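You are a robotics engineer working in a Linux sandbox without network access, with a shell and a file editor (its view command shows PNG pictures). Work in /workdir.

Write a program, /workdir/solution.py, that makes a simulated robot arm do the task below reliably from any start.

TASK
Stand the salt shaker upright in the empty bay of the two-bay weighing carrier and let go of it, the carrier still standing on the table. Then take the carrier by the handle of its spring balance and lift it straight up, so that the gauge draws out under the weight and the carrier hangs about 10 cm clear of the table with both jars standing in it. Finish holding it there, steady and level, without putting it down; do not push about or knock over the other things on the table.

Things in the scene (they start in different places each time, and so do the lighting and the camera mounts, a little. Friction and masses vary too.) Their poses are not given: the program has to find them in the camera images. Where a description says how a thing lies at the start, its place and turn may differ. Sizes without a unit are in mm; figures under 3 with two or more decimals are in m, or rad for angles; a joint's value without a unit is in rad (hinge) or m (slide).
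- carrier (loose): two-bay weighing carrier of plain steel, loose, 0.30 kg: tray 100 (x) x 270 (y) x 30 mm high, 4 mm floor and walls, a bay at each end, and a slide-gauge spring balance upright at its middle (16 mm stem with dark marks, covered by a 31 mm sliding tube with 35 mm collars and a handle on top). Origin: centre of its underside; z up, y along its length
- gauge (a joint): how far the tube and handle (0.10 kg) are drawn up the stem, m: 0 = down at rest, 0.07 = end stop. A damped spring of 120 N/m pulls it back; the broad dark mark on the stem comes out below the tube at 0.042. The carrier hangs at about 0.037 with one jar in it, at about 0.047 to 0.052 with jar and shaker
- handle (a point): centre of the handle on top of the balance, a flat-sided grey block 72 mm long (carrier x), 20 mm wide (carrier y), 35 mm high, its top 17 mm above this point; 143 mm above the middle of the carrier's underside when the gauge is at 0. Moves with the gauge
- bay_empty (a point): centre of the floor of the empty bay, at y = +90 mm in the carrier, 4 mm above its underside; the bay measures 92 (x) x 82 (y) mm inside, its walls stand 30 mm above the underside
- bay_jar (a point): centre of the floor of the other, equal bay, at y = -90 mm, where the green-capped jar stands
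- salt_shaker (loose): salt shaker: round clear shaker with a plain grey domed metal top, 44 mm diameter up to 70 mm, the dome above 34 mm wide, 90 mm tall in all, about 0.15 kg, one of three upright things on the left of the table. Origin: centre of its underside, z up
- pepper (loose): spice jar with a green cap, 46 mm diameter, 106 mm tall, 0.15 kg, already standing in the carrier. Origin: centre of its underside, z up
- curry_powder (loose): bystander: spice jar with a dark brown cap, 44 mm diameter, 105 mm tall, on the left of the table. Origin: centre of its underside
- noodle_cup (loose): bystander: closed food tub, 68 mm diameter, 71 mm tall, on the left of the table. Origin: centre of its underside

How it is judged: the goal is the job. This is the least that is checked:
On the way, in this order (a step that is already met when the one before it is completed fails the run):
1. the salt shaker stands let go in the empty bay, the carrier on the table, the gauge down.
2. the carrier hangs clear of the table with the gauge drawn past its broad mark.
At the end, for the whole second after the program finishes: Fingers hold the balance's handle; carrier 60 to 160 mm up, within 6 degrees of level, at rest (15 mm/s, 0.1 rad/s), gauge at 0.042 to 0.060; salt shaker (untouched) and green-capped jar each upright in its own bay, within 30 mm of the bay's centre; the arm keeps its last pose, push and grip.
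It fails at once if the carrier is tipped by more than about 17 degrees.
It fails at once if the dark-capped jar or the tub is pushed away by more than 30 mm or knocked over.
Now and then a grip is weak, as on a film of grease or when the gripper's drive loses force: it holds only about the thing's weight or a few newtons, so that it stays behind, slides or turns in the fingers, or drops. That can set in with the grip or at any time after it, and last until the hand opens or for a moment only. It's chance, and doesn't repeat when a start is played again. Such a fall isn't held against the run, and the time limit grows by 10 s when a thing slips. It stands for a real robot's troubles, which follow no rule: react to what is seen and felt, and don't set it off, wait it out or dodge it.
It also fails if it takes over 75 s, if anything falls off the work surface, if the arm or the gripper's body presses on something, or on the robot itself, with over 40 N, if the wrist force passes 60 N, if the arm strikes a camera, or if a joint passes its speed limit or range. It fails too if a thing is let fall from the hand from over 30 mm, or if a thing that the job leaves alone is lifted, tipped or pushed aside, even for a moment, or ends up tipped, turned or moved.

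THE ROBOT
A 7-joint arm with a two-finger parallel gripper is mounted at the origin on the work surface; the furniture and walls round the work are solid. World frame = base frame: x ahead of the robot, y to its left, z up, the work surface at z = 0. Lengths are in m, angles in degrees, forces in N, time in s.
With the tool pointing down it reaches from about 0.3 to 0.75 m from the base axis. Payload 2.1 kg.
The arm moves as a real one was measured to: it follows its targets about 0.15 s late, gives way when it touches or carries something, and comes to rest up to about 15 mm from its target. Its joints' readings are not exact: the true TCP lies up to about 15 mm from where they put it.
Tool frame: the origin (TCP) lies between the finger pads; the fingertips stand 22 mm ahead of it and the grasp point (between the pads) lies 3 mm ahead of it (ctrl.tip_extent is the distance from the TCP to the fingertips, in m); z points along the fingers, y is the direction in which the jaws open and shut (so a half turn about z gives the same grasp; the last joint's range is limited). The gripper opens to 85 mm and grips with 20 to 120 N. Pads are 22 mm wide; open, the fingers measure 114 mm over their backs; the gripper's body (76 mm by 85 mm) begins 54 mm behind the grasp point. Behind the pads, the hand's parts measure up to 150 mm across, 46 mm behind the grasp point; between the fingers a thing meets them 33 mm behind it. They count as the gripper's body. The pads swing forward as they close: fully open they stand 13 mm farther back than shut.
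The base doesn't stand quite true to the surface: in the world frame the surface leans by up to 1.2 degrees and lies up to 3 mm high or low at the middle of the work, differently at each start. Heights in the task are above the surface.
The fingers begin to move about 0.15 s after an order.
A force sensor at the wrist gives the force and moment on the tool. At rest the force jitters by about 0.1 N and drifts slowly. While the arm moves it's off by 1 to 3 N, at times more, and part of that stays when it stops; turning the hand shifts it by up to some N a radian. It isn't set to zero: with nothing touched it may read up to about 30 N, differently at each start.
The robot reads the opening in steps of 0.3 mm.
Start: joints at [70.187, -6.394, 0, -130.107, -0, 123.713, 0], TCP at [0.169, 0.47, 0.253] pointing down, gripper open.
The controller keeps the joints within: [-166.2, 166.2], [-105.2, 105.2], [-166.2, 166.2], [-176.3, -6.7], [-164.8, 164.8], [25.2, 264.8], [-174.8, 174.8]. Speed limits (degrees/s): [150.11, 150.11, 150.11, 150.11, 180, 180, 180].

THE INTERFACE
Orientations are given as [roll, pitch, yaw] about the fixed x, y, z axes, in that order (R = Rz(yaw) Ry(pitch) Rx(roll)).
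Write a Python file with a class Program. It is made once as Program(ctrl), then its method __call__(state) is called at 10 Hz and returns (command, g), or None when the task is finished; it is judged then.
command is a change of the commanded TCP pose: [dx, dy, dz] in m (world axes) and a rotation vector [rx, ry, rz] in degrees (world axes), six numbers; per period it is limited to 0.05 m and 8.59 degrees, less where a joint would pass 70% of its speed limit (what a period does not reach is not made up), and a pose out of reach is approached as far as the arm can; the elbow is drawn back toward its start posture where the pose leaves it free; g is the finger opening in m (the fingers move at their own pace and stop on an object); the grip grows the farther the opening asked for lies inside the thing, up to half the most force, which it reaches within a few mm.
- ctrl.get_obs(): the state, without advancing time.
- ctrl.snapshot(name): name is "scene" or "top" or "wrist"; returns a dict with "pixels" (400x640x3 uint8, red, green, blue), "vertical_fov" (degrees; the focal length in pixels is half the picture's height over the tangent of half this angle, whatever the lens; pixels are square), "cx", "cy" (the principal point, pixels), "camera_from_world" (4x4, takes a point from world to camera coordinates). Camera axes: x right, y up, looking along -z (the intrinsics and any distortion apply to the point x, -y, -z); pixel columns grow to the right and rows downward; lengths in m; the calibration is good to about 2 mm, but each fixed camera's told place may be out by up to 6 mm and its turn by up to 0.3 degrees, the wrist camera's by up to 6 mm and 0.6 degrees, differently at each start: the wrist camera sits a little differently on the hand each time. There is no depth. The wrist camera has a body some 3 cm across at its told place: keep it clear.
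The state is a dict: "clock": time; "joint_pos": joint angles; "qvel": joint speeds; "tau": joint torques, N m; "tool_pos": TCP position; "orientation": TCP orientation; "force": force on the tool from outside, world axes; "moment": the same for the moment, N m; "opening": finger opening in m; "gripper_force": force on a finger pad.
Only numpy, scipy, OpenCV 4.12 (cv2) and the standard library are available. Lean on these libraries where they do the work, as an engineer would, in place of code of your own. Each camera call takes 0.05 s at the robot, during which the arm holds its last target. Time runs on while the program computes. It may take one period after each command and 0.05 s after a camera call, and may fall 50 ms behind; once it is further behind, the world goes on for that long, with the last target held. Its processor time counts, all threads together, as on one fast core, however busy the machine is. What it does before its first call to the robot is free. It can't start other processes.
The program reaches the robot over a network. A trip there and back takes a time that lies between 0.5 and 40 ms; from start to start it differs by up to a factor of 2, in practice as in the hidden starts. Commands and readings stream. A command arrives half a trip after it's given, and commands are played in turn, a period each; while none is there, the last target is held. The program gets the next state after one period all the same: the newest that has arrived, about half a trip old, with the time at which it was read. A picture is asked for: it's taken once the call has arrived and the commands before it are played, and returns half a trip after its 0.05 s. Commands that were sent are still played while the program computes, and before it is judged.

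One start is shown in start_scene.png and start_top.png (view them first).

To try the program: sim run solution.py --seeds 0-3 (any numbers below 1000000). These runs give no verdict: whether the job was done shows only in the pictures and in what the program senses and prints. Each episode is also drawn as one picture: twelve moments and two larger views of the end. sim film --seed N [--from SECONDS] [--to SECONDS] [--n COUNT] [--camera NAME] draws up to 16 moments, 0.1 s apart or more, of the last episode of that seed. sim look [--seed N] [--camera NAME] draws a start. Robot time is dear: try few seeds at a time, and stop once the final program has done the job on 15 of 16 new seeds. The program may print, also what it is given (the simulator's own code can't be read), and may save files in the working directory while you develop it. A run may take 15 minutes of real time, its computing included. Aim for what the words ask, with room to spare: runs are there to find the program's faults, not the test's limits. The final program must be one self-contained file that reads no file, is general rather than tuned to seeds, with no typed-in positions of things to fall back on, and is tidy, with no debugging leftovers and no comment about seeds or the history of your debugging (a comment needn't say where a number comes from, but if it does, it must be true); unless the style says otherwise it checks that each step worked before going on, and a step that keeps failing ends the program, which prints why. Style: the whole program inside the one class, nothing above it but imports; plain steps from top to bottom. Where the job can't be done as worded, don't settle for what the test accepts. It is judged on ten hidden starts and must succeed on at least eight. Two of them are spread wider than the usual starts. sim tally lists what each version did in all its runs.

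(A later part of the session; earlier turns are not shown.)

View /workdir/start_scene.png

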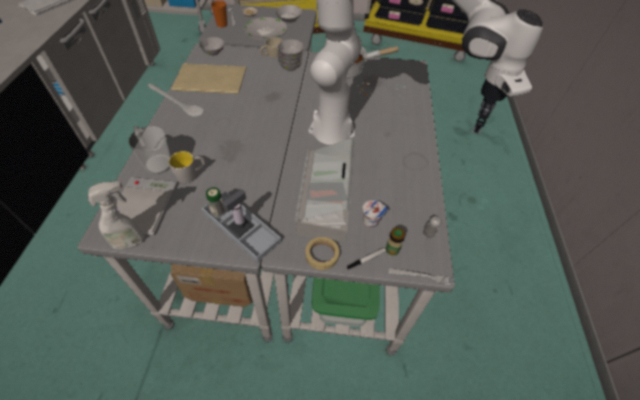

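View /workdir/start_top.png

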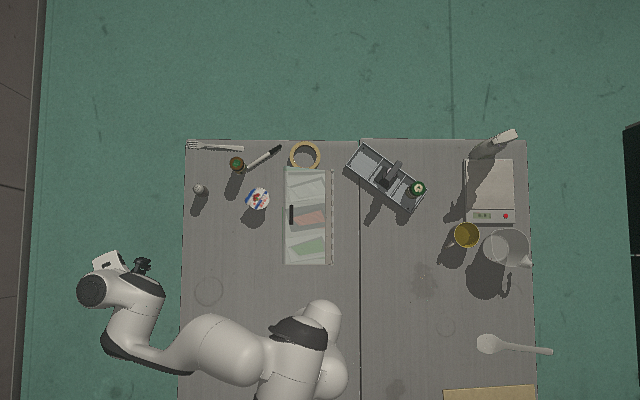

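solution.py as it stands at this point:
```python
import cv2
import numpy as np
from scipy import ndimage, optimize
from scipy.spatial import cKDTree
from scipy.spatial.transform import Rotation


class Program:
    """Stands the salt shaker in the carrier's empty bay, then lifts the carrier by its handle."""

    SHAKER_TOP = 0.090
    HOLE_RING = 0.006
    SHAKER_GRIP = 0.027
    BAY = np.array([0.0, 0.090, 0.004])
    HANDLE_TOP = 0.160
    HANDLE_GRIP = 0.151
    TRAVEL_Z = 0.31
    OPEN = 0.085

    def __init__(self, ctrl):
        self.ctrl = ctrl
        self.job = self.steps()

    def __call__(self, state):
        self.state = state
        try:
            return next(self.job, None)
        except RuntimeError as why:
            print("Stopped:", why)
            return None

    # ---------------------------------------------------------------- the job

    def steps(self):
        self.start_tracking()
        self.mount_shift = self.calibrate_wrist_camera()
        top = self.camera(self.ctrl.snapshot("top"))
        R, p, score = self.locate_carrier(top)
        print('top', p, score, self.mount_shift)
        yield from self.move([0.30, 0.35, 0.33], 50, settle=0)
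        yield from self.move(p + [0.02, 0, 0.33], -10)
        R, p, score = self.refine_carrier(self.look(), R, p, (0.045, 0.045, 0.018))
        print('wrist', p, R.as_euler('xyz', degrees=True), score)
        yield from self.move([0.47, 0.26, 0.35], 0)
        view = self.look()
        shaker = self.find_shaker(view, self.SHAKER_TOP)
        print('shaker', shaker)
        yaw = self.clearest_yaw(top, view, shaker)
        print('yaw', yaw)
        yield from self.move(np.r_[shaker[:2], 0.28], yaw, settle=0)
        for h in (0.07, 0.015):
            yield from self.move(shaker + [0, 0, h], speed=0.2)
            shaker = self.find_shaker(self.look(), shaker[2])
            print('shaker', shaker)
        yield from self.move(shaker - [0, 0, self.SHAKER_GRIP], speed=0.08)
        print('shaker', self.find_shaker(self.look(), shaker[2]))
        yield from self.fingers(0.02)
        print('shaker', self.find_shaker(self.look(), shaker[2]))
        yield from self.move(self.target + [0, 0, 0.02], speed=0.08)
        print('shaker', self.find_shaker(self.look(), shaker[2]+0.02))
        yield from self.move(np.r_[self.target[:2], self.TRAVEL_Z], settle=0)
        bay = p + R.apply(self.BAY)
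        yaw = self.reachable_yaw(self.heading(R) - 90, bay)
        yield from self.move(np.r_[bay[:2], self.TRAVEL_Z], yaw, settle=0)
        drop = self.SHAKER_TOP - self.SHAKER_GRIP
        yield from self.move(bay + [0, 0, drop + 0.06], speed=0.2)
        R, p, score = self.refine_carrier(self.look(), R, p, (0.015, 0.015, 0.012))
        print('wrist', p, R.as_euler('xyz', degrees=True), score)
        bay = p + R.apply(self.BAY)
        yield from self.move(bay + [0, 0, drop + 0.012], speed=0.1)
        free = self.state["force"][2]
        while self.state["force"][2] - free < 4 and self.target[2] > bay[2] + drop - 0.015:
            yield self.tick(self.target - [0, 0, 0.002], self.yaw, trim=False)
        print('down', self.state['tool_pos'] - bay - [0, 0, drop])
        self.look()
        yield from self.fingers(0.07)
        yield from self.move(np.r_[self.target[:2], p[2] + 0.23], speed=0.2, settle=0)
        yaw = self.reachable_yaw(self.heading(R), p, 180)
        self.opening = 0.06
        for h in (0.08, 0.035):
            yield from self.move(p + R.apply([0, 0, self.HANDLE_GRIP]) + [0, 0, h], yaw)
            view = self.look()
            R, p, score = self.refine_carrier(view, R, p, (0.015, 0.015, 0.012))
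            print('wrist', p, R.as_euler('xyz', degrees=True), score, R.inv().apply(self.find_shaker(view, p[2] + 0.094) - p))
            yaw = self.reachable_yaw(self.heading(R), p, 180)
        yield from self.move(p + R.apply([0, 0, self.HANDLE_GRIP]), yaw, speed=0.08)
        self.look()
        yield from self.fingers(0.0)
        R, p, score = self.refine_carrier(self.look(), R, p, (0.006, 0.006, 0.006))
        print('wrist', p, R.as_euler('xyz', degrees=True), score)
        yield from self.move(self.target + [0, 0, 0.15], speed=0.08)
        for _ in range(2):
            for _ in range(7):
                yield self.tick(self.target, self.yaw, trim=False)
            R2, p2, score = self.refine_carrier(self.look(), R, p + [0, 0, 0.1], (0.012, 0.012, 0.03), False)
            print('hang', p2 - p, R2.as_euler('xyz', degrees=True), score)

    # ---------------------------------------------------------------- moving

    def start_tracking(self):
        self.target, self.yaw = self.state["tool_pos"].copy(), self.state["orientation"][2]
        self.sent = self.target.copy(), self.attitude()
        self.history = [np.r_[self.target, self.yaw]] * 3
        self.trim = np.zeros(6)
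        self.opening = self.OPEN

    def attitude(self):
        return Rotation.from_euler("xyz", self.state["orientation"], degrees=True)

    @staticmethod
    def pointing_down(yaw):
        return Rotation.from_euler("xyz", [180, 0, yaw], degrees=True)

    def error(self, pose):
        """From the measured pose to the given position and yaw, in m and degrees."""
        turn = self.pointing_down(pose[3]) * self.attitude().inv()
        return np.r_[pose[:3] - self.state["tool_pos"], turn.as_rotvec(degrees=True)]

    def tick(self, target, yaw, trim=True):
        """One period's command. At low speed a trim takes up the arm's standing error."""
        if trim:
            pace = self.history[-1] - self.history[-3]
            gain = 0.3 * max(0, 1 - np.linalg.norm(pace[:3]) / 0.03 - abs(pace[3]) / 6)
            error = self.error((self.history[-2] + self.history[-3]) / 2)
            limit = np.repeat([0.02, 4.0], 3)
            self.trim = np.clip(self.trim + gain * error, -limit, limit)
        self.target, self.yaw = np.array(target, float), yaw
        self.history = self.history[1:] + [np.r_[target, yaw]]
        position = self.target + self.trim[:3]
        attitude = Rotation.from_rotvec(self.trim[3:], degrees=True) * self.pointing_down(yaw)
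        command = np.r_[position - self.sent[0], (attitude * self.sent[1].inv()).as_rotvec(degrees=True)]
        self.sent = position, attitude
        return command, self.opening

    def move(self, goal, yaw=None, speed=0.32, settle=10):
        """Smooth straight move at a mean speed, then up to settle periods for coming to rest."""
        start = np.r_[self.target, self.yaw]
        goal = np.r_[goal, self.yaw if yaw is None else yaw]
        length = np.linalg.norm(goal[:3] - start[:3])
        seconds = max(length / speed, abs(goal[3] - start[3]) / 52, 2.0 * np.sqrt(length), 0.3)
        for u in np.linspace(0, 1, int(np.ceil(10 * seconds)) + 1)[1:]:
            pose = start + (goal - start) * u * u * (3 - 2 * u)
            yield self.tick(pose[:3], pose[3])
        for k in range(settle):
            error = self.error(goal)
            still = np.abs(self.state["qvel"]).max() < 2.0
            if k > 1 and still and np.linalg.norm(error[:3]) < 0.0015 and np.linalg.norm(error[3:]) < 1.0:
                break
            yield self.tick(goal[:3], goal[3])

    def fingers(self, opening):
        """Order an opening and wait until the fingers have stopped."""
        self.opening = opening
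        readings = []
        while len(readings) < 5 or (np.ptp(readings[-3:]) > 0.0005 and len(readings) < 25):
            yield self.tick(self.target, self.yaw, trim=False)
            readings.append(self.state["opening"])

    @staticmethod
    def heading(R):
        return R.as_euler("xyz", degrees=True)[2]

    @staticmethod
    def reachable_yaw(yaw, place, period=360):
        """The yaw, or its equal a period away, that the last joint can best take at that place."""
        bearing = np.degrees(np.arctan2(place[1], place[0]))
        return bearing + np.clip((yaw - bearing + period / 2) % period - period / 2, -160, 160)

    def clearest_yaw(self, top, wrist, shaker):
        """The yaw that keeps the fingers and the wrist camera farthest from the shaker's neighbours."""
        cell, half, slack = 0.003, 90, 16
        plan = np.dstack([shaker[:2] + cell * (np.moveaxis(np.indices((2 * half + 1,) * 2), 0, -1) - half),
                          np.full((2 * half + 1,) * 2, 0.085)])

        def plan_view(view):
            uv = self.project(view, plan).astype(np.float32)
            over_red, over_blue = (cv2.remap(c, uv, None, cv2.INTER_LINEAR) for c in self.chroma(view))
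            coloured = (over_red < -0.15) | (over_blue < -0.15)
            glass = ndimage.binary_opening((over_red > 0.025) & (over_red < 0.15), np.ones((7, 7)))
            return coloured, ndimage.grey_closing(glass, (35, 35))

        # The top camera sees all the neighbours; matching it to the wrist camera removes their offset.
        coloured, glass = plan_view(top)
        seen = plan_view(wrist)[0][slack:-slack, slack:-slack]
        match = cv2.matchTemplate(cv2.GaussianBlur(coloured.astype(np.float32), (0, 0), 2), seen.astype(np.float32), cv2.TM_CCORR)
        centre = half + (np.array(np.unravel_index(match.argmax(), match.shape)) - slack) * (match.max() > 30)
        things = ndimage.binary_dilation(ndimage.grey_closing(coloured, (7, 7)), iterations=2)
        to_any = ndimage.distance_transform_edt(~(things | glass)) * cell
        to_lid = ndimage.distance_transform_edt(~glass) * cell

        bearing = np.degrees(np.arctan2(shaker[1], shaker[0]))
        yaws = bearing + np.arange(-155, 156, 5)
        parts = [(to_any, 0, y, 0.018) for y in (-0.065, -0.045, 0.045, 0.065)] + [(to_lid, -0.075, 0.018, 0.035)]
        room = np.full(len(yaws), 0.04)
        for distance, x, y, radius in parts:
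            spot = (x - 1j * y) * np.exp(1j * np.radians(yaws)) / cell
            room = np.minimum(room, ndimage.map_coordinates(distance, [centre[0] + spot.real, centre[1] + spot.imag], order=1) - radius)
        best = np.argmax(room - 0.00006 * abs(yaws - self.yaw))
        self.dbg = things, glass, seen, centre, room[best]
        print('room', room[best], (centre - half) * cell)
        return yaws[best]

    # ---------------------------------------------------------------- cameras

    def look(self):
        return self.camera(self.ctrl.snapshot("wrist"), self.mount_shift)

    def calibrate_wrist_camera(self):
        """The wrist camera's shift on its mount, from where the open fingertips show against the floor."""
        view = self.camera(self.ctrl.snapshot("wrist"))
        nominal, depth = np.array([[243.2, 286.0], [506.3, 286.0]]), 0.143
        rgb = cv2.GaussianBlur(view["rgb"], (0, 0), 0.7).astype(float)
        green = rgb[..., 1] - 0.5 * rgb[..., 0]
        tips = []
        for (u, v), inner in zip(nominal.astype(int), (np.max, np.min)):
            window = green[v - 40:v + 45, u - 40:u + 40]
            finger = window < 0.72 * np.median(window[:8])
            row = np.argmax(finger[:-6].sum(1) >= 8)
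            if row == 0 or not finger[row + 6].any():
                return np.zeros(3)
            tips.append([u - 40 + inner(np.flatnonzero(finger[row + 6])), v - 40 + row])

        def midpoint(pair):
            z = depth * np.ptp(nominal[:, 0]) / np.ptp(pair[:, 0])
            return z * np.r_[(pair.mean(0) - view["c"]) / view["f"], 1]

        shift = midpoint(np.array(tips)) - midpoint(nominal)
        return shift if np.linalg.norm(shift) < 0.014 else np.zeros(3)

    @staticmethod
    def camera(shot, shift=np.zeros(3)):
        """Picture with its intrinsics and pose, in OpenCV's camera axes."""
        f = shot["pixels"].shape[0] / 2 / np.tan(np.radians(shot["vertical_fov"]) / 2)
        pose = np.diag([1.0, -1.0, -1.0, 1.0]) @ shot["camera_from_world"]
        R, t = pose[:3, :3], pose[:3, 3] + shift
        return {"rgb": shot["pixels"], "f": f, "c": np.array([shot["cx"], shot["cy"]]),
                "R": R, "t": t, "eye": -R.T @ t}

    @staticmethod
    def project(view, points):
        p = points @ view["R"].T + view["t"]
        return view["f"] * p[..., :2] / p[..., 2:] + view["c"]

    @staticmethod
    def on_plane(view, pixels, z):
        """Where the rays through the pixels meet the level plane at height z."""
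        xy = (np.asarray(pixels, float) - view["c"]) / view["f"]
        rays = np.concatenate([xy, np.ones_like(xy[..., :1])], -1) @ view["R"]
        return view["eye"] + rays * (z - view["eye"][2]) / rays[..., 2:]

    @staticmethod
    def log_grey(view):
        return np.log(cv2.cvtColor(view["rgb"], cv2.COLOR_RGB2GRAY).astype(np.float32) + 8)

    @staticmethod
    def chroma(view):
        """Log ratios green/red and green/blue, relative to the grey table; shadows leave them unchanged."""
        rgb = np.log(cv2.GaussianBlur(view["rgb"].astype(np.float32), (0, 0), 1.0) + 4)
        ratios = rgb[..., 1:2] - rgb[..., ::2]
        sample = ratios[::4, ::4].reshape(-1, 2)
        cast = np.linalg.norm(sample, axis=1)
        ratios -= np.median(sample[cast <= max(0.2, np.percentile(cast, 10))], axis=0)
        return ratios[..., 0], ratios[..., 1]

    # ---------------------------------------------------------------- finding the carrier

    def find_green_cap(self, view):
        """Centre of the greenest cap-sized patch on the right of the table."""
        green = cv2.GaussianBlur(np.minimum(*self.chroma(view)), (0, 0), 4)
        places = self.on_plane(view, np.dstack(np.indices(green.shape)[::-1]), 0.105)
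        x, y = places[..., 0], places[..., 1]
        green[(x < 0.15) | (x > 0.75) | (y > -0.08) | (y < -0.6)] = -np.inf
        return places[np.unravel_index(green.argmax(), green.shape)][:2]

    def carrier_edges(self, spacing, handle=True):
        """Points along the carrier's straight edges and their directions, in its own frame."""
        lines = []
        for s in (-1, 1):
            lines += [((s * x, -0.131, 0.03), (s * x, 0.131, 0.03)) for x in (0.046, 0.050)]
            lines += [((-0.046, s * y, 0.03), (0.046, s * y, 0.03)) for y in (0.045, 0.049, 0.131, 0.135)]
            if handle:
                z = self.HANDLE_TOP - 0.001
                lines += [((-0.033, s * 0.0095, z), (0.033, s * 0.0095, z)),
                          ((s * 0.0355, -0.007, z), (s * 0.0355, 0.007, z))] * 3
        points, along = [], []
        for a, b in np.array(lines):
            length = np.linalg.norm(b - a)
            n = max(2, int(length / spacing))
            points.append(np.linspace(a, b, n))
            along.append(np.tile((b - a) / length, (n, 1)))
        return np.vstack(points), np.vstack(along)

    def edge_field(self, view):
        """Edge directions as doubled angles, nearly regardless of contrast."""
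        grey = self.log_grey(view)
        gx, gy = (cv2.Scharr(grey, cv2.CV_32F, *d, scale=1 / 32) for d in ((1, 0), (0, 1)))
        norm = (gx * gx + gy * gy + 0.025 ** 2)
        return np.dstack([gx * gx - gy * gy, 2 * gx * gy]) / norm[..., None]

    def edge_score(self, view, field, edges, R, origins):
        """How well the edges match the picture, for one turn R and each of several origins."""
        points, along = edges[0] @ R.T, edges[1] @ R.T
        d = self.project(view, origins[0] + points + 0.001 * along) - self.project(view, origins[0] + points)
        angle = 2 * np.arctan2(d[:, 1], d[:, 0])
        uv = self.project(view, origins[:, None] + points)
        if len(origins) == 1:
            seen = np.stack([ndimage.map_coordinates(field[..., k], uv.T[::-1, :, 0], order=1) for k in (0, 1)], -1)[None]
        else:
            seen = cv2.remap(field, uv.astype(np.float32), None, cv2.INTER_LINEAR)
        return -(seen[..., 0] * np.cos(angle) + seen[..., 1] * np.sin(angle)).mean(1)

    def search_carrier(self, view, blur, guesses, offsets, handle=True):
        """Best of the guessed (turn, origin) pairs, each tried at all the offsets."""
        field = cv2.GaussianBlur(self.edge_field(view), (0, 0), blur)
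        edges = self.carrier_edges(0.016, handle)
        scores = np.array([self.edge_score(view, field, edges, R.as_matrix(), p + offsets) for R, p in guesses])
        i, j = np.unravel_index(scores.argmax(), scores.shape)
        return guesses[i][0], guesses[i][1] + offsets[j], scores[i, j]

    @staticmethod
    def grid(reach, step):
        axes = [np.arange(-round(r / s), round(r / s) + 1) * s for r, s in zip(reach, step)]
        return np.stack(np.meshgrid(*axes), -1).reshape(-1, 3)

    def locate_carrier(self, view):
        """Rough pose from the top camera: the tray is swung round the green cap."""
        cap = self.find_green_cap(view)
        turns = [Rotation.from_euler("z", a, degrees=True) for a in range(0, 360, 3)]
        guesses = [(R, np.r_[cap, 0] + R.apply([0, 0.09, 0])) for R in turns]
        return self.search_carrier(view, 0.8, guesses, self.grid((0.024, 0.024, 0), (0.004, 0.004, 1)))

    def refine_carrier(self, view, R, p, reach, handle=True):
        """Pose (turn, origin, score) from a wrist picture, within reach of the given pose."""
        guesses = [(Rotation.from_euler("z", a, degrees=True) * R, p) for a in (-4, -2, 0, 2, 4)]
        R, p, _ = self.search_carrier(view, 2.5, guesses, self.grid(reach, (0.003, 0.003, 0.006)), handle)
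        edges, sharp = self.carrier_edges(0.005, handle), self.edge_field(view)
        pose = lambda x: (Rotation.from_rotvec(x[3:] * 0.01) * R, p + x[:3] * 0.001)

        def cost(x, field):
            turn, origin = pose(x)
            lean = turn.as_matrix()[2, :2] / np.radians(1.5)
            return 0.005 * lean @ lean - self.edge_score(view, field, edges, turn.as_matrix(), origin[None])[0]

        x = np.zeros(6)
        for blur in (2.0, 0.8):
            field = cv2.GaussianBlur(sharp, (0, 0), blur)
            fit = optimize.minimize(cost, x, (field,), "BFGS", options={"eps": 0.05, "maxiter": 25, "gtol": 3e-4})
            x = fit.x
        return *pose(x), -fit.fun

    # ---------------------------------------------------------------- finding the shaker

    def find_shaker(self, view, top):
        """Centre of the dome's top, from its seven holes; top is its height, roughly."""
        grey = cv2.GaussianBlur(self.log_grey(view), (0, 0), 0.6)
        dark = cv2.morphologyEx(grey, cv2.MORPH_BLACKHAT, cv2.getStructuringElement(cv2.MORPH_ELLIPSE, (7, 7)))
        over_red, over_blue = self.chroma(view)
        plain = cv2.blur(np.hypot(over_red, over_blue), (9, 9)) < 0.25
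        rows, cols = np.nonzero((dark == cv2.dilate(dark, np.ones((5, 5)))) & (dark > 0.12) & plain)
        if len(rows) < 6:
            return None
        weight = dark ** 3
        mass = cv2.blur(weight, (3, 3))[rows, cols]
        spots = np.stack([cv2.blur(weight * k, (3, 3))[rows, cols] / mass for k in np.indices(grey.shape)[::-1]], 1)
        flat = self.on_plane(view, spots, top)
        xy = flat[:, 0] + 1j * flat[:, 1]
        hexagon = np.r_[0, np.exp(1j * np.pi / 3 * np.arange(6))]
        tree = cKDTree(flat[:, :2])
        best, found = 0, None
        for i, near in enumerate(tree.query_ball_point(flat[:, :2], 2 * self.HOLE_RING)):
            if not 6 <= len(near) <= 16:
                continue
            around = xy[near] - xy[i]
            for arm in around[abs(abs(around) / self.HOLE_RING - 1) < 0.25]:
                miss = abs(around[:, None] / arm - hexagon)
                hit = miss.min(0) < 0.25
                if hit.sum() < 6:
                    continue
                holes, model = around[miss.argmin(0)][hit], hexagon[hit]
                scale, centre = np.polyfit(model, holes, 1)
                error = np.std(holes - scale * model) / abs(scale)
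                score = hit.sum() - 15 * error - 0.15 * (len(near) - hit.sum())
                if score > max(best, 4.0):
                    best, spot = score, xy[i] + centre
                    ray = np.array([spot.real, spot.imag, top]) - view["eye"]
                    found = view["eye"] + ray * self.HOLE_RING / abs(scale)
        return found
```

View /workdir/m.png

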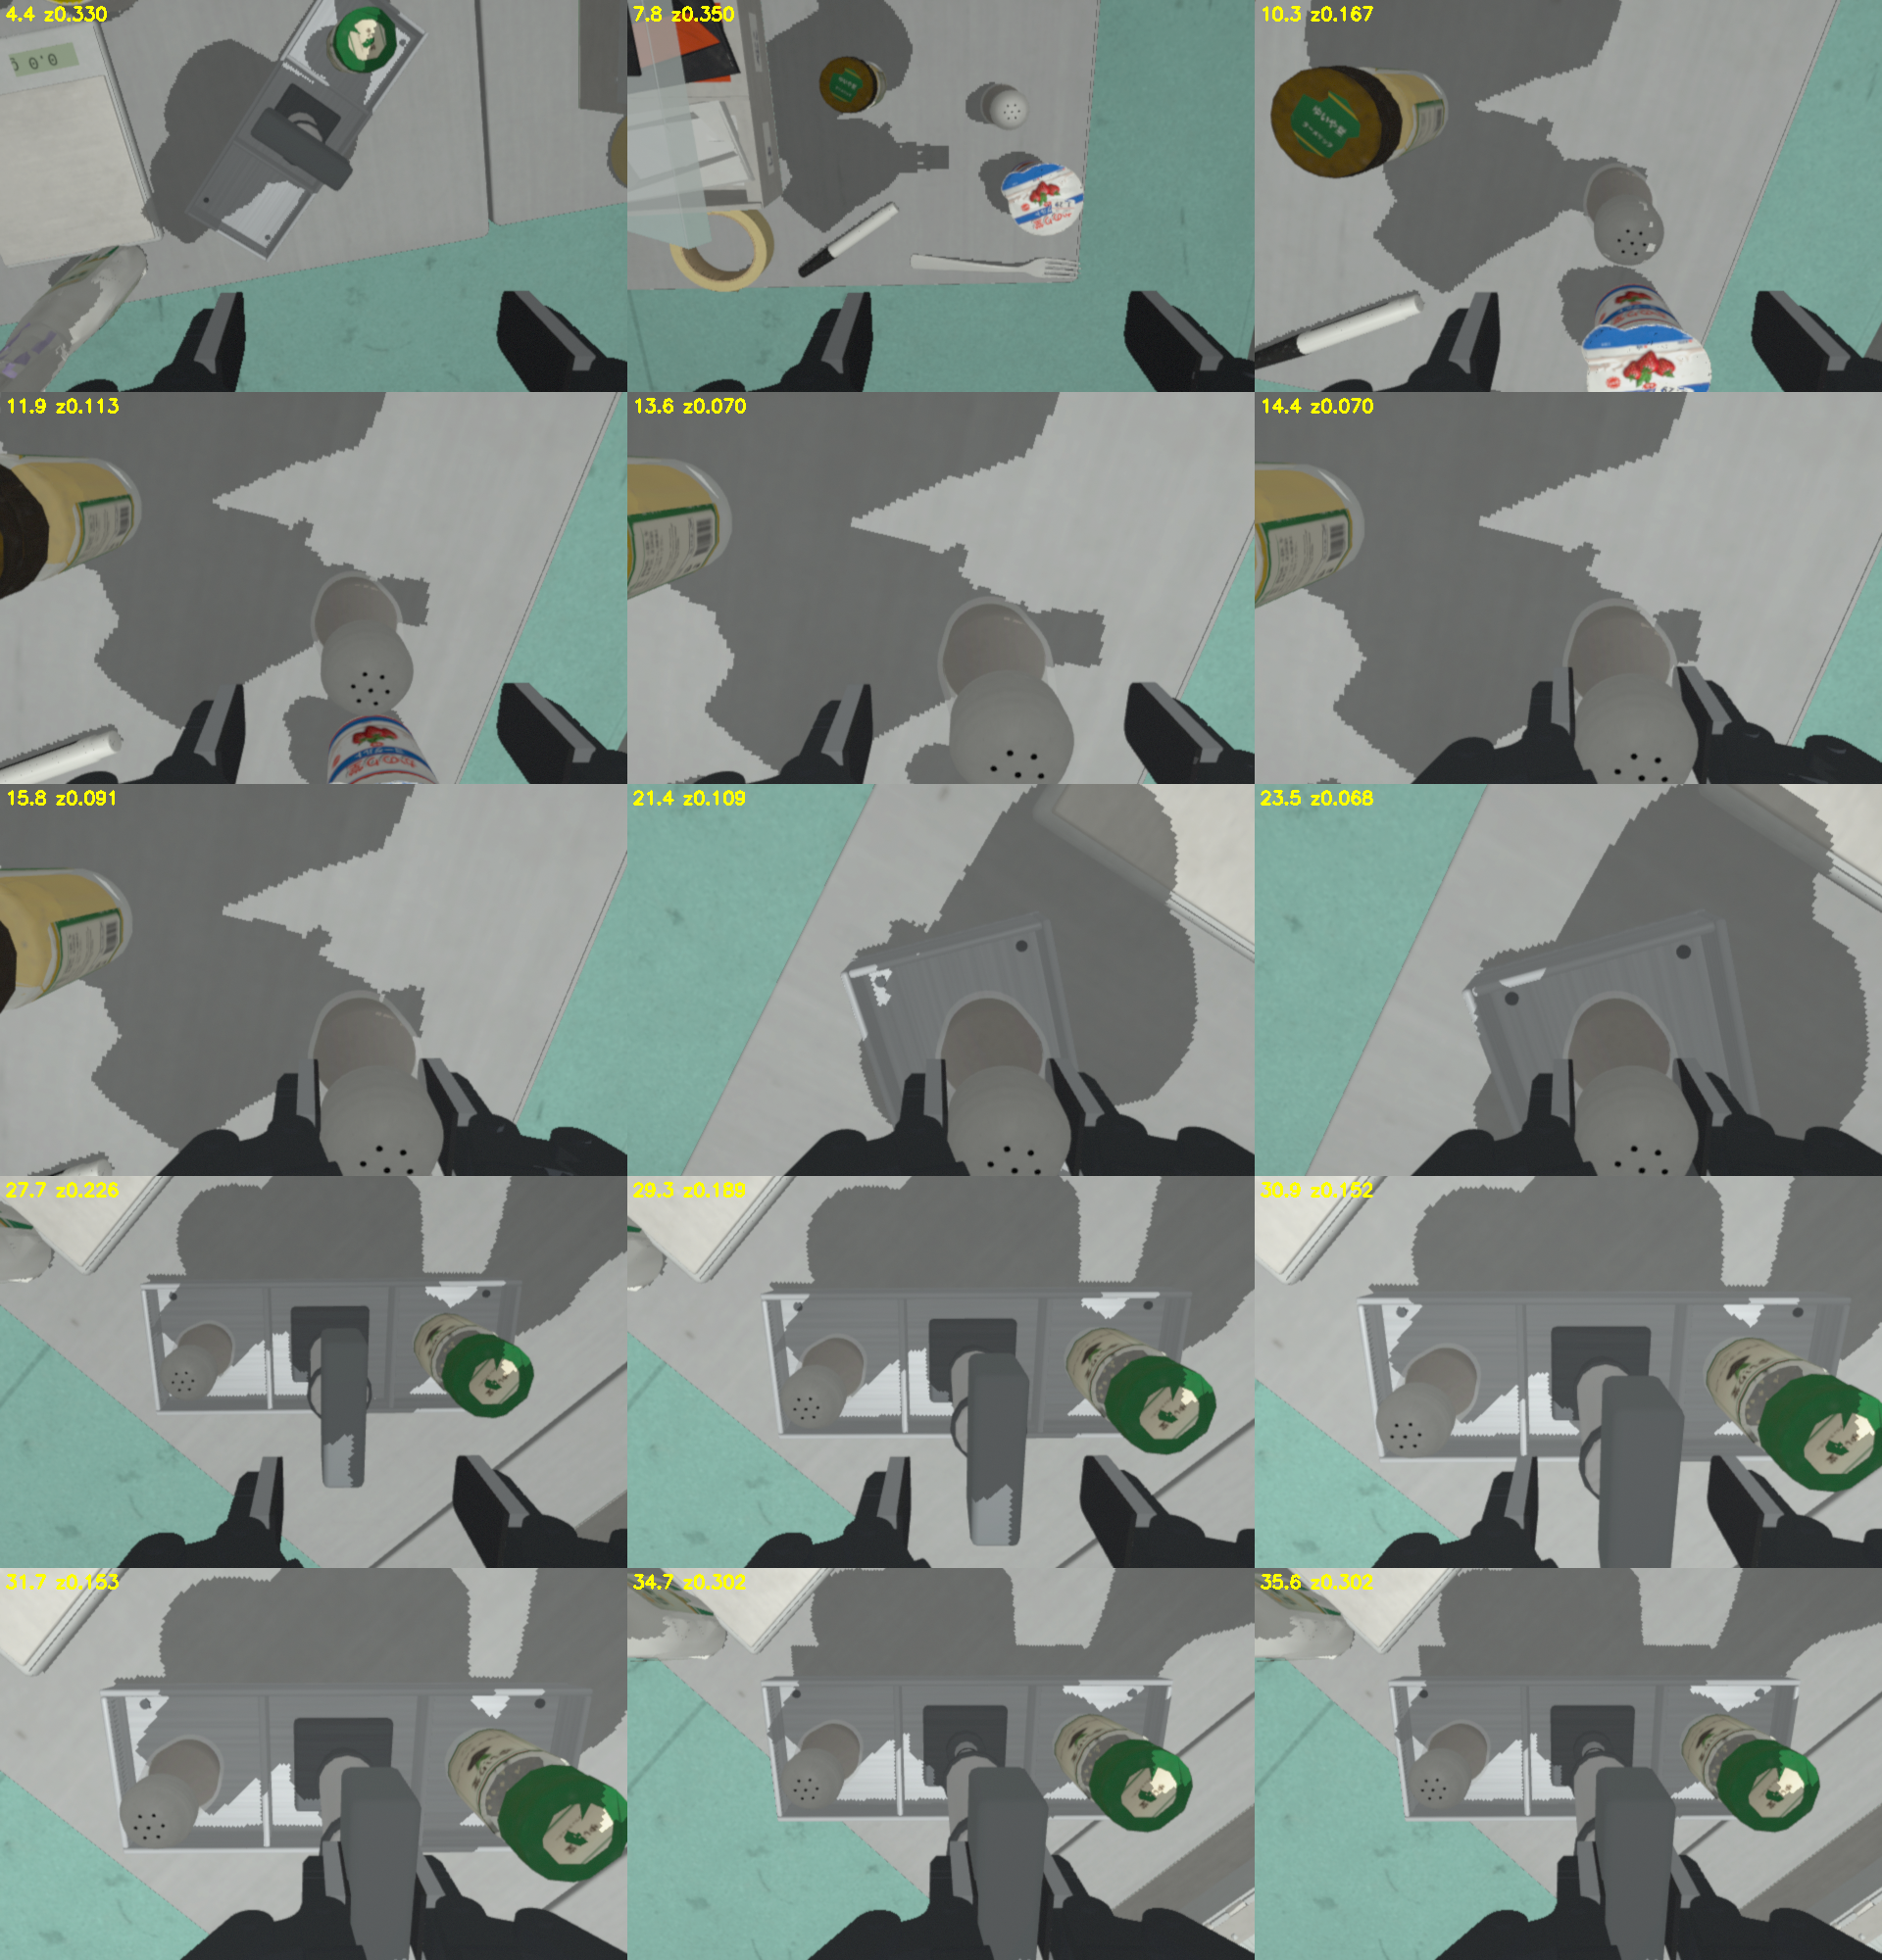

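```bash
cd /workdir; cat > t7.py <<'E'
import cv2,numpy as np,pickle,glob,time
from solution import Program
from scipy.spatial.transform import Rotation as Rot
np.set_printoptions(precision=4,suppress=True,linewidth=160)
P=Program(None)
pics,log=pickle.load(open('d/r_1799213940_2045.pkl','rb'))
W=[p for p in pics if p['name']=='wrist'][1:]
sh=np.array([ 0.0015,0.0034,-0.0016])
R0,p0=Rot.from_euler('xyz',[.7,-.8,-134],degrees=True),np.array([.4648,-.3646,.001])
out=[]
for i in (9,10):
    v=P.camera(W[i],sh);R,p,s=P.refine_carrier(v,R0,p0,(.006,.006,.006))
    for z in (.004,.03):
        X,Y=np.meshgrid(np.arange(-.07,.07,.0002),np.arange(-.15,.15,.0002),indexing='ij')
        pts=R.apply(np.dstack([X,Y,0*X+z]).reshape(-1,3)).reshape(*X.shape,3)+p
        im=cv2.remap(v['rgb'],P.project(v,pts).astype(np.float32),None,cv2.INTER_CUBIC)
        im=(255*(im/160).clip(0,1)).astype(np.uint8)
        im[::50,::5]=(255,0,0);im[::5,::50]=(255,0,0)
        if i==10: out.append(im)
        if z<.01:
            g=cv2.GaussianBlur(im[...,1].astype(np.float32),(0,0),7)
            for x,y in((-.036,.121),(.036,.121),(-.036,-.121),(.036,-.121)):
                m=np.hypot(X-x,Y-y)<.005;k=np.argmin(np.where(m,g,999));print(X.flat[k].round(4),Y.flat[k].round(4))
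    print(R.inv().apply(v['eye']-p))
cv2.imwrite('m.png',np.vstack(out)[...,::-1])
E
python3 t7.py
```

View /workdir/m.png

```text
-0.0384 0.1236
0.0376 0.12
-0.0342 -0.1164
0.038 -0.1208
[0.0774 0.0159 0.3427]
-0.0384 0.123
0.037 0.1194
-0.0394 -0.1208
0.0378 -0.1206
[0.082  0.0213 0.3043]
```

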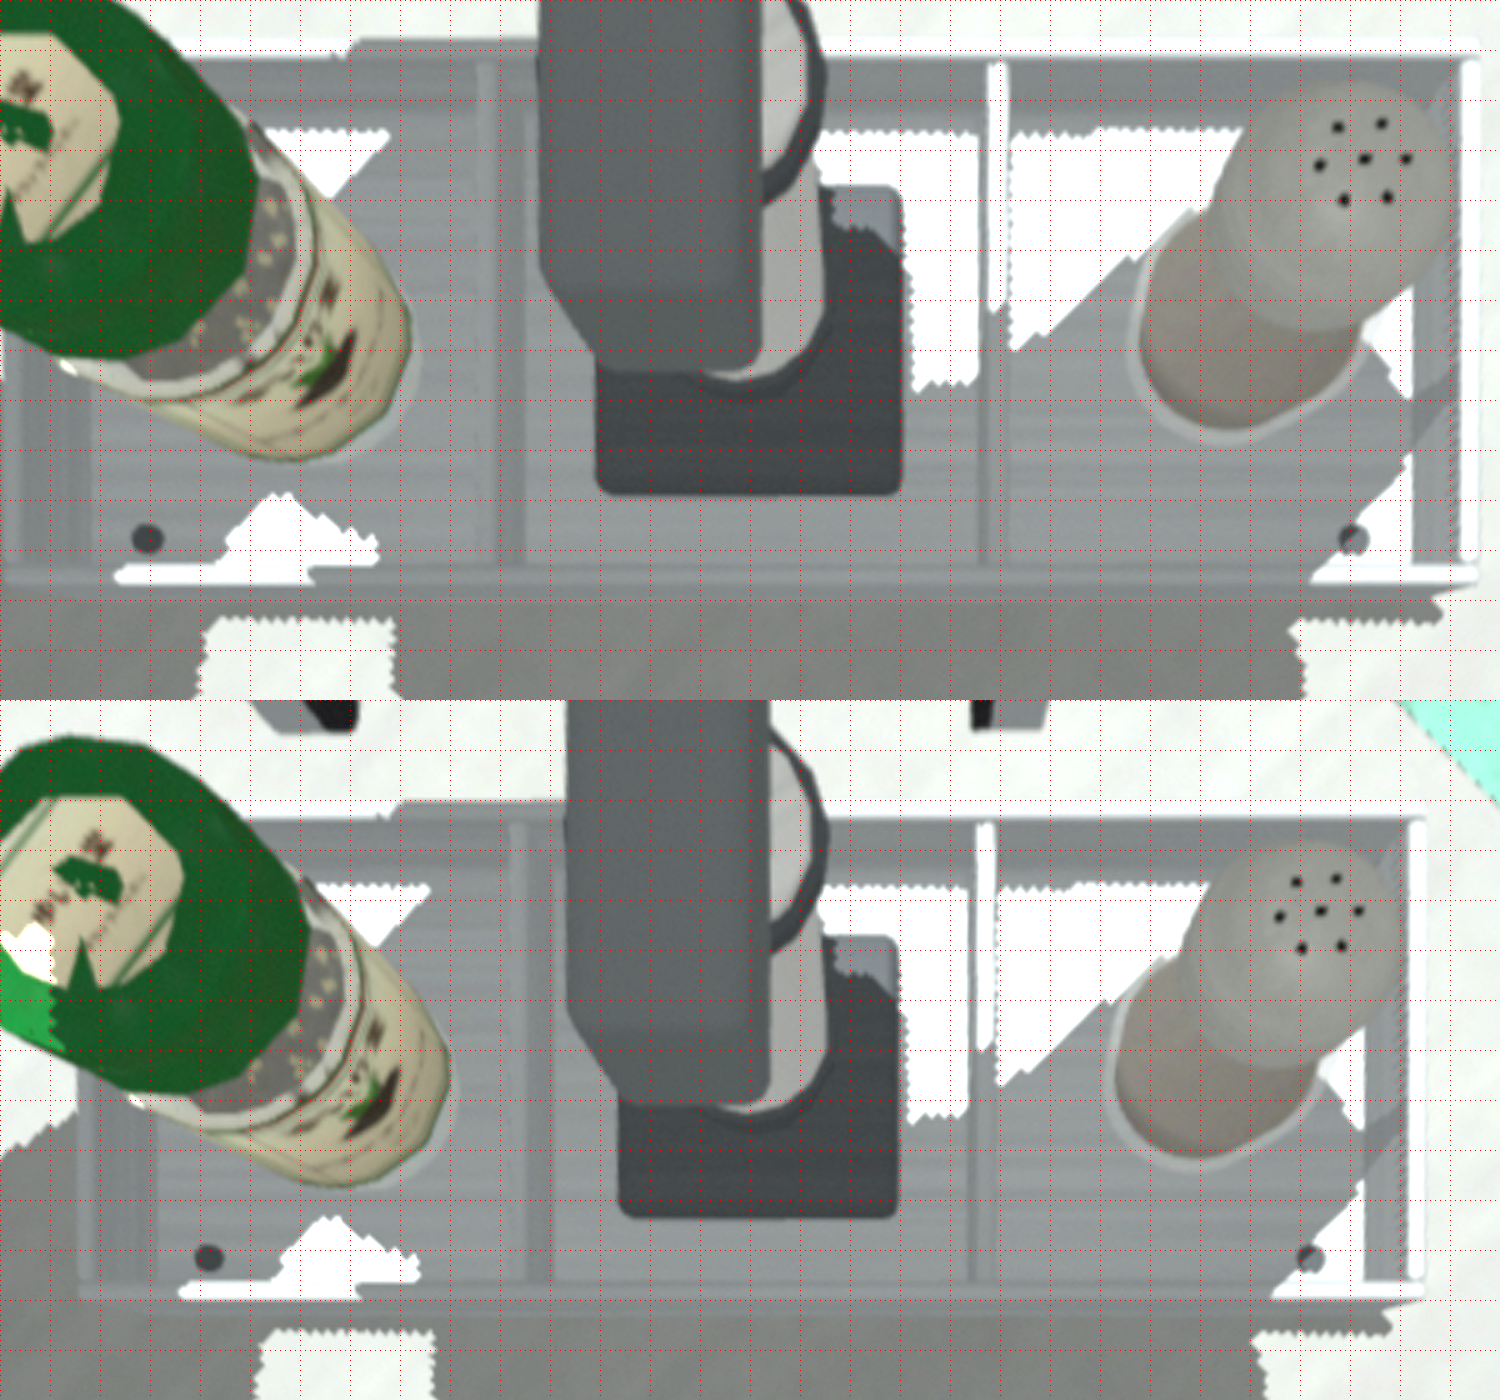

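```bash
cd /workdir; python3 - <<'E'
s=open('solution.py').read()
a=s.index('    def carrier_edges');b=s.index('    # ---------------------------------------------------------------- finding the shaker')
s=s[:a]+'''    def carrier_edges(self, spacing, part, eye=None):
        """Points on the edges of the "whole" carrier, its "tray" or its empty "end", and their directions.

        All is in the carrier's frame. Given the eye, the fine details that it can see are added.
        """
        def along_x(y, z, half=0.046):
            return (-half, y, z), (half, y, z)

        def along_y(x, z, half=0.131):
            return (x, -half, z), (x, half, z)

        lines = []
        for s in (-1, 1):
            lines += [along_y(s * x, 0.03) for x in (0.046, 0.050)]
            lines += [along_x(s * y, 0.03) for y in (0.045, 0.049, 0.131, 0.135)]
            lines += [along_x(s * 0.03, 0.009, 0.027), along_y(s * 0.03, 0.009, 0.027)] * 2
            if part == "whole":
                z = self.HANDLE_TOP - 0.001
                lines += [along_x(s * 0.0095, z, 0.033), along_y(s * 0.0355, z, 0.007)] * 3
            if eye is not None:
                lines += [along_y(s * 0.046, 0.004)] * int(s * eye[0] < 0.046)
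                lines += [along_y(s * 0.050, 0.0)] * int(s * eye[0] > 0.050)
                lines += [along_x(s * y, 0.004) for y in (0.045, 0.131) if s * eye[1] < y]
                lines += [along_x(s * y, z) for y, z in ((0.049, 0.004), (0.135, 0.0)) if s * eye[1] > y]
        points, along = [], []
        for a, b in np.array(lines):
            length = np.linalg.norm(b - a)
            n = max(2, int(length / spacing))
            points.append(np.linspace(a, b, n))
            along.append(np.tile((b - a) / length, (n, 1)))
        if eye is not None:
            angle = np.linspace(0, 2 * np.pi, int(0.12 / spacing), endpoint=False)
            radial = np.stack([np.cos(angle), np.sin(angle), 0 * angle], 1)
            for rivet in [(x, y, 0.0045) for x in (-0.038, 0.038) for y in (-0.1205, 0.1205)]:
                points.append(rivet + 0.003 * radial)
                along.append(np.cross([0, 0, 1], radial))
        points, along = np.vstack(points), np.vstack(along)
        keep = points[:, 1] > (0.08 if part == "end" else -1)
        return points[keep], along[keep]

    def edge_field(self, view):
        """Edge directions as doubled angles, nearly regardless of contrast."""
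        grey = self.log_grey(view)
        gx, gy = (cv2.Scharr(grey, cv2.CV_32F, *d, scale=1 / 32) for d in ((1, 0), (0, 1)))
        return np.dstack([gx * gx - gy * gy, 2 * gx * gy]) / (gx * gx + gy * gy + 0.02 ** 2)[..., None]

    def edge_score(self, view, field, edges, R, origins):
        """How well the edges match the picture, for one turn R and each of several origins."""
        points, along = R.apply(edges[0]), R.apply(edges[1])
        middle = origins.mean(0) + points
        d = self.project(view, middle + 0.001 * along) - self.project(view, middle)
        angle = 2 * np.arctan2(d[:, 1], d[:, 0])
        uv = self.project(view, origins[:, None] + points).astype(np.float32)
        seen = cv2.remap(field, uv, None, cv2.INTER_LINEAR)
        return -(seen[..., 0] @ np.cos(angle) + seen[..., 1] @ np.sin(angle)) / len(angle)

    def search_carrier(self, view, field, edges, guesses, reach, step):
        """Best of the guessed (turn, origin) pairs, each tried on a level grid round its origin."""
        ticks = np.arange(-round(reach / step), round(reach / step) + 1) * step
        offsets = np.stack(np.meshgrid(ticks, ticks, 0), -1).reshape(-1, 3)
        scores = np.array([self.edge_score(view, field, edges, R, p + offsets) for R, p in guesses])
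        i, j = np.unravel_index(scores.argmax(), scores.shape)
        return guesses[i][0], guesses[i][1] + offsets[j], scores[i, j]

    def locate_carrier(self, view):
        """Rough pose (turn, origin, score) from the top camera: the tray is swung round the green cap."""
        cap = np.r_[self.find_green_cap(view), 0]
        turns = [Rotation.from_euler("z", a, degrees=True) for a in range(0, 360, 3)]
        guesses = [(R, cap + R.apply([0, self.BAY[1], 0])) for R in turns]
        field = cv2.GaussianBlur(self.edge_field(view), (0, 0), 0.8)
        return self.search_carrier(view, field, self.carrier_edges(0.016, "whole"), guesses, 0.024, 0.004)

    def fit_carrier(self, view, R, p, reach, rise, part="whole"):
        """Pose (turn, origin, score) from a wrist picture, within reach and rise of the given pose."""
        eye = R.inv().apply(view["eye"] - p)
        sparse, dense = (self.carrier_edges(spacing, part, eye) for spacing in (0.012, 0.005))
        field = self.edge_field(view)
        soft, sharp = (cv2.GaussianBlur(field, (0, 0), blur) for blur in (2.0, 1.0))

        # Side by side, the rim's edges can pass for one another, so each height is searched on its own.
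        turns = [Rotation.from_euler("z", a, degrees=True) * R for a in (-3, -1.5, 0, 1.5, 3)]
        R, p, _ = self.search_carrier(view, soft, sparse, [(turn, p) for turn in turns], reach, 0.003)
        turns = [Rotation.from_euler("z", a, degrees=True) * R for a in (-1, 0, 1)]
        ray = (p - view["eye"]) / (p - view["eye"])[2]
        starts = [self.search_carrier(view, sharp, sparse, [(turn, p + dz * ray) for turn in turns], 0.009, 0.0015)
                  for dz in np.arange(-rise, rise + 0.001, 0.004)]
        self.dbg = [round(float(s[2]), 2) for s in starts]

        def polish(R, p, _):
            def pose(x):
                return Rotation.from_rotvec(0.01 * x[3:]) * R, p + 0.001 * x[:3]

            def cost(x):
                turn, origin = pose(x)
                lean = turn.as_matrix()[2, :2] / np.radians(1.5)
                return 0.005 * lean @ lean - self.edge_score(view, sharp, dense, turn, origin[None])[0]

            best = optimize.minimize(cost, np.zeros(6), method="BFGS", options={"eps": 0.15, "maxiter": 15, "gtol": 1e-3})
            return *pose(best.x), -best.fun

        starts.sort(key=lambda start: -start[2])
        return max((polish(*start) for start in starts[:3]), key=lambda fit: fit[2])

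'''+s[b:]
open('solution.py','w').write(s)
E
cat > t8.py <<'E'
import cv2,numpy as np,pickle,glob,time
cv2.setNumThreads(1)
from solution import Program
from scipy.spatial.transform import Rotation as Rot
np.set_printoptions(precision=4,suppress=True,linewidth=160)
P=Program(None)
def go(v,R,p,*a):
    t=time.time();R,p,s=P.fit_carrier(v,R,p,*a);print(R.as_euler('xyz',degrees=True).round(1),p,round(s,2),'%.2fs'%(time.time()-t),P.dbg);return R,p
for f in sorted(glob.glob('d/p1_*')):
    D=pickle.load(open(f,'rb'))[0];V=[P.camera(d) for d in D]
    R,p,s=P.locate_carrier(V[0]);print(s);go(V[4],R,p,.045,.024)
pics,log=pickle.load(open('d/r_1799213940_2045.pkl','rb'))
W=[P.camera(p,np.array([ 0.0015,0.0034,-0.0016])) for p in pics if p['name']=='wrist'][1:]
R,p,s=P.locate_carrier(P.camera(pics[1]))
R,p=go(W[0],R,p,.045,.024)
go(W[7],R,p,.018,.016,'end');go(W[8],R,p,.018,.016,'end')
for i in (9,10,11,12): R,p=go(W[i],R,p,.018,.012)
for i in (13,14): go(W[i],R,p+[0,0,.1],.012,.032,'tray')
E
python3 t8.py
```

```text
0.40325208018145897
[   1.    -0.8 -134.3] [ 0.4712 -0.3706  0.008 ] 0.52 0.18s [0.25, 0.25, 0.26, 0.28, 0.29, 0.32, 0.36, 0.37, 0.36, 0.35, 0.3, 0.27, 0.25]
0.43447218909604907
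[ 0.8  0.2 81.4] [ 0.452  -0.312   0.0041] 0.43 0.28s [0.3, 0.32, 0.33, 0.34, 0.34, 0.34, 0.35, 0.35, 0.34, 0.31, 0.3, 0.29, 0.28]
0.35048681391313413
[ -0.2  -0.1 -10.4] [ 0.4974 -0.348  -0.0001] 0.51 0.26s [0.28, 0.3, 0.32, 0.35, 0.4, 0.45, 0.46, 0.43, 0.36, 0.32, 0.28, 0.25, 0.26]
[   0.8   -0.7 -134.4] [ 0.4623 -0.371   0.0012] 0.48 0.21s [0.27, 0.28, 0.3, 0.3, 0.32, 0.34, 0.37, 0.37, 0.35, 0.32, 0.29, 0.26, 0.25]
[  -0.4   -0.8 -134.1] [ 0.4628 -0.3619  0.0031] 0.5 0.14s [0.27, 0.28, 0.32, 0.38, 0.44, 0.35, 0.29, 0.23, 0.27]
[  -0.6   -0.7 -133.8] [ 0.4632 -0.3615  0.0035] 0.53 0.15s [0.25, 0.28, 0.3, 0.33, 0.45, 0.33, 0.24, 0.22, 0.21]
[   0.8   -0.7 -134.1] [ 0.4648 -0.3648  0.0014] 0.45 0.14s [0.27, 0.29, 0.32, 0.38, 0.35, 0.26, 0.23]
[   0.8   -0.9 -134. ] [ 0.4651 -0.3635  0.0016] 0.44 0.12s [0.23, 0.23, 0.29, 0.37, 0.29, 0.22, 0.18]
[   0.7   -0.9 -133.8] [ 0.4654 -0.3622  0.0016] 0.37 0.13s [0.21, 0.22, 0.26, 0.29, 0.23, 0.15, 0.13]
[   0.7   -0.7 -133.6] [ 0.465  -0.3616  0.0019] 0.4 0.20s [0.19, 0.22, 0.25, 0.3, 0.24, 0.17, 0.13]
[   0.7   -0.7 -133.4] [ 0.463  -0.3615  0.1019] 0.4 0.18s [0.17, 0.18, 0.21, 0.22, 0.24, 0.25, 0.28, 0.31, 0.36, 0.29, 0.22, 0.19, 0.17, 0.15, 0.17, 0.18, 0.19]
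[   0.6   -0.7 -133.4] [ 0.463  -0.3615  0.1019] 0.4 0.25s [0.17, 0.18, 0.21, 0.22, 0.23, 0.25, 0.28, 0.32, 0.36, 0.29, 0.22, 0.19, 0.17, 0.15, 0.16, 0.18, 0.19]
```

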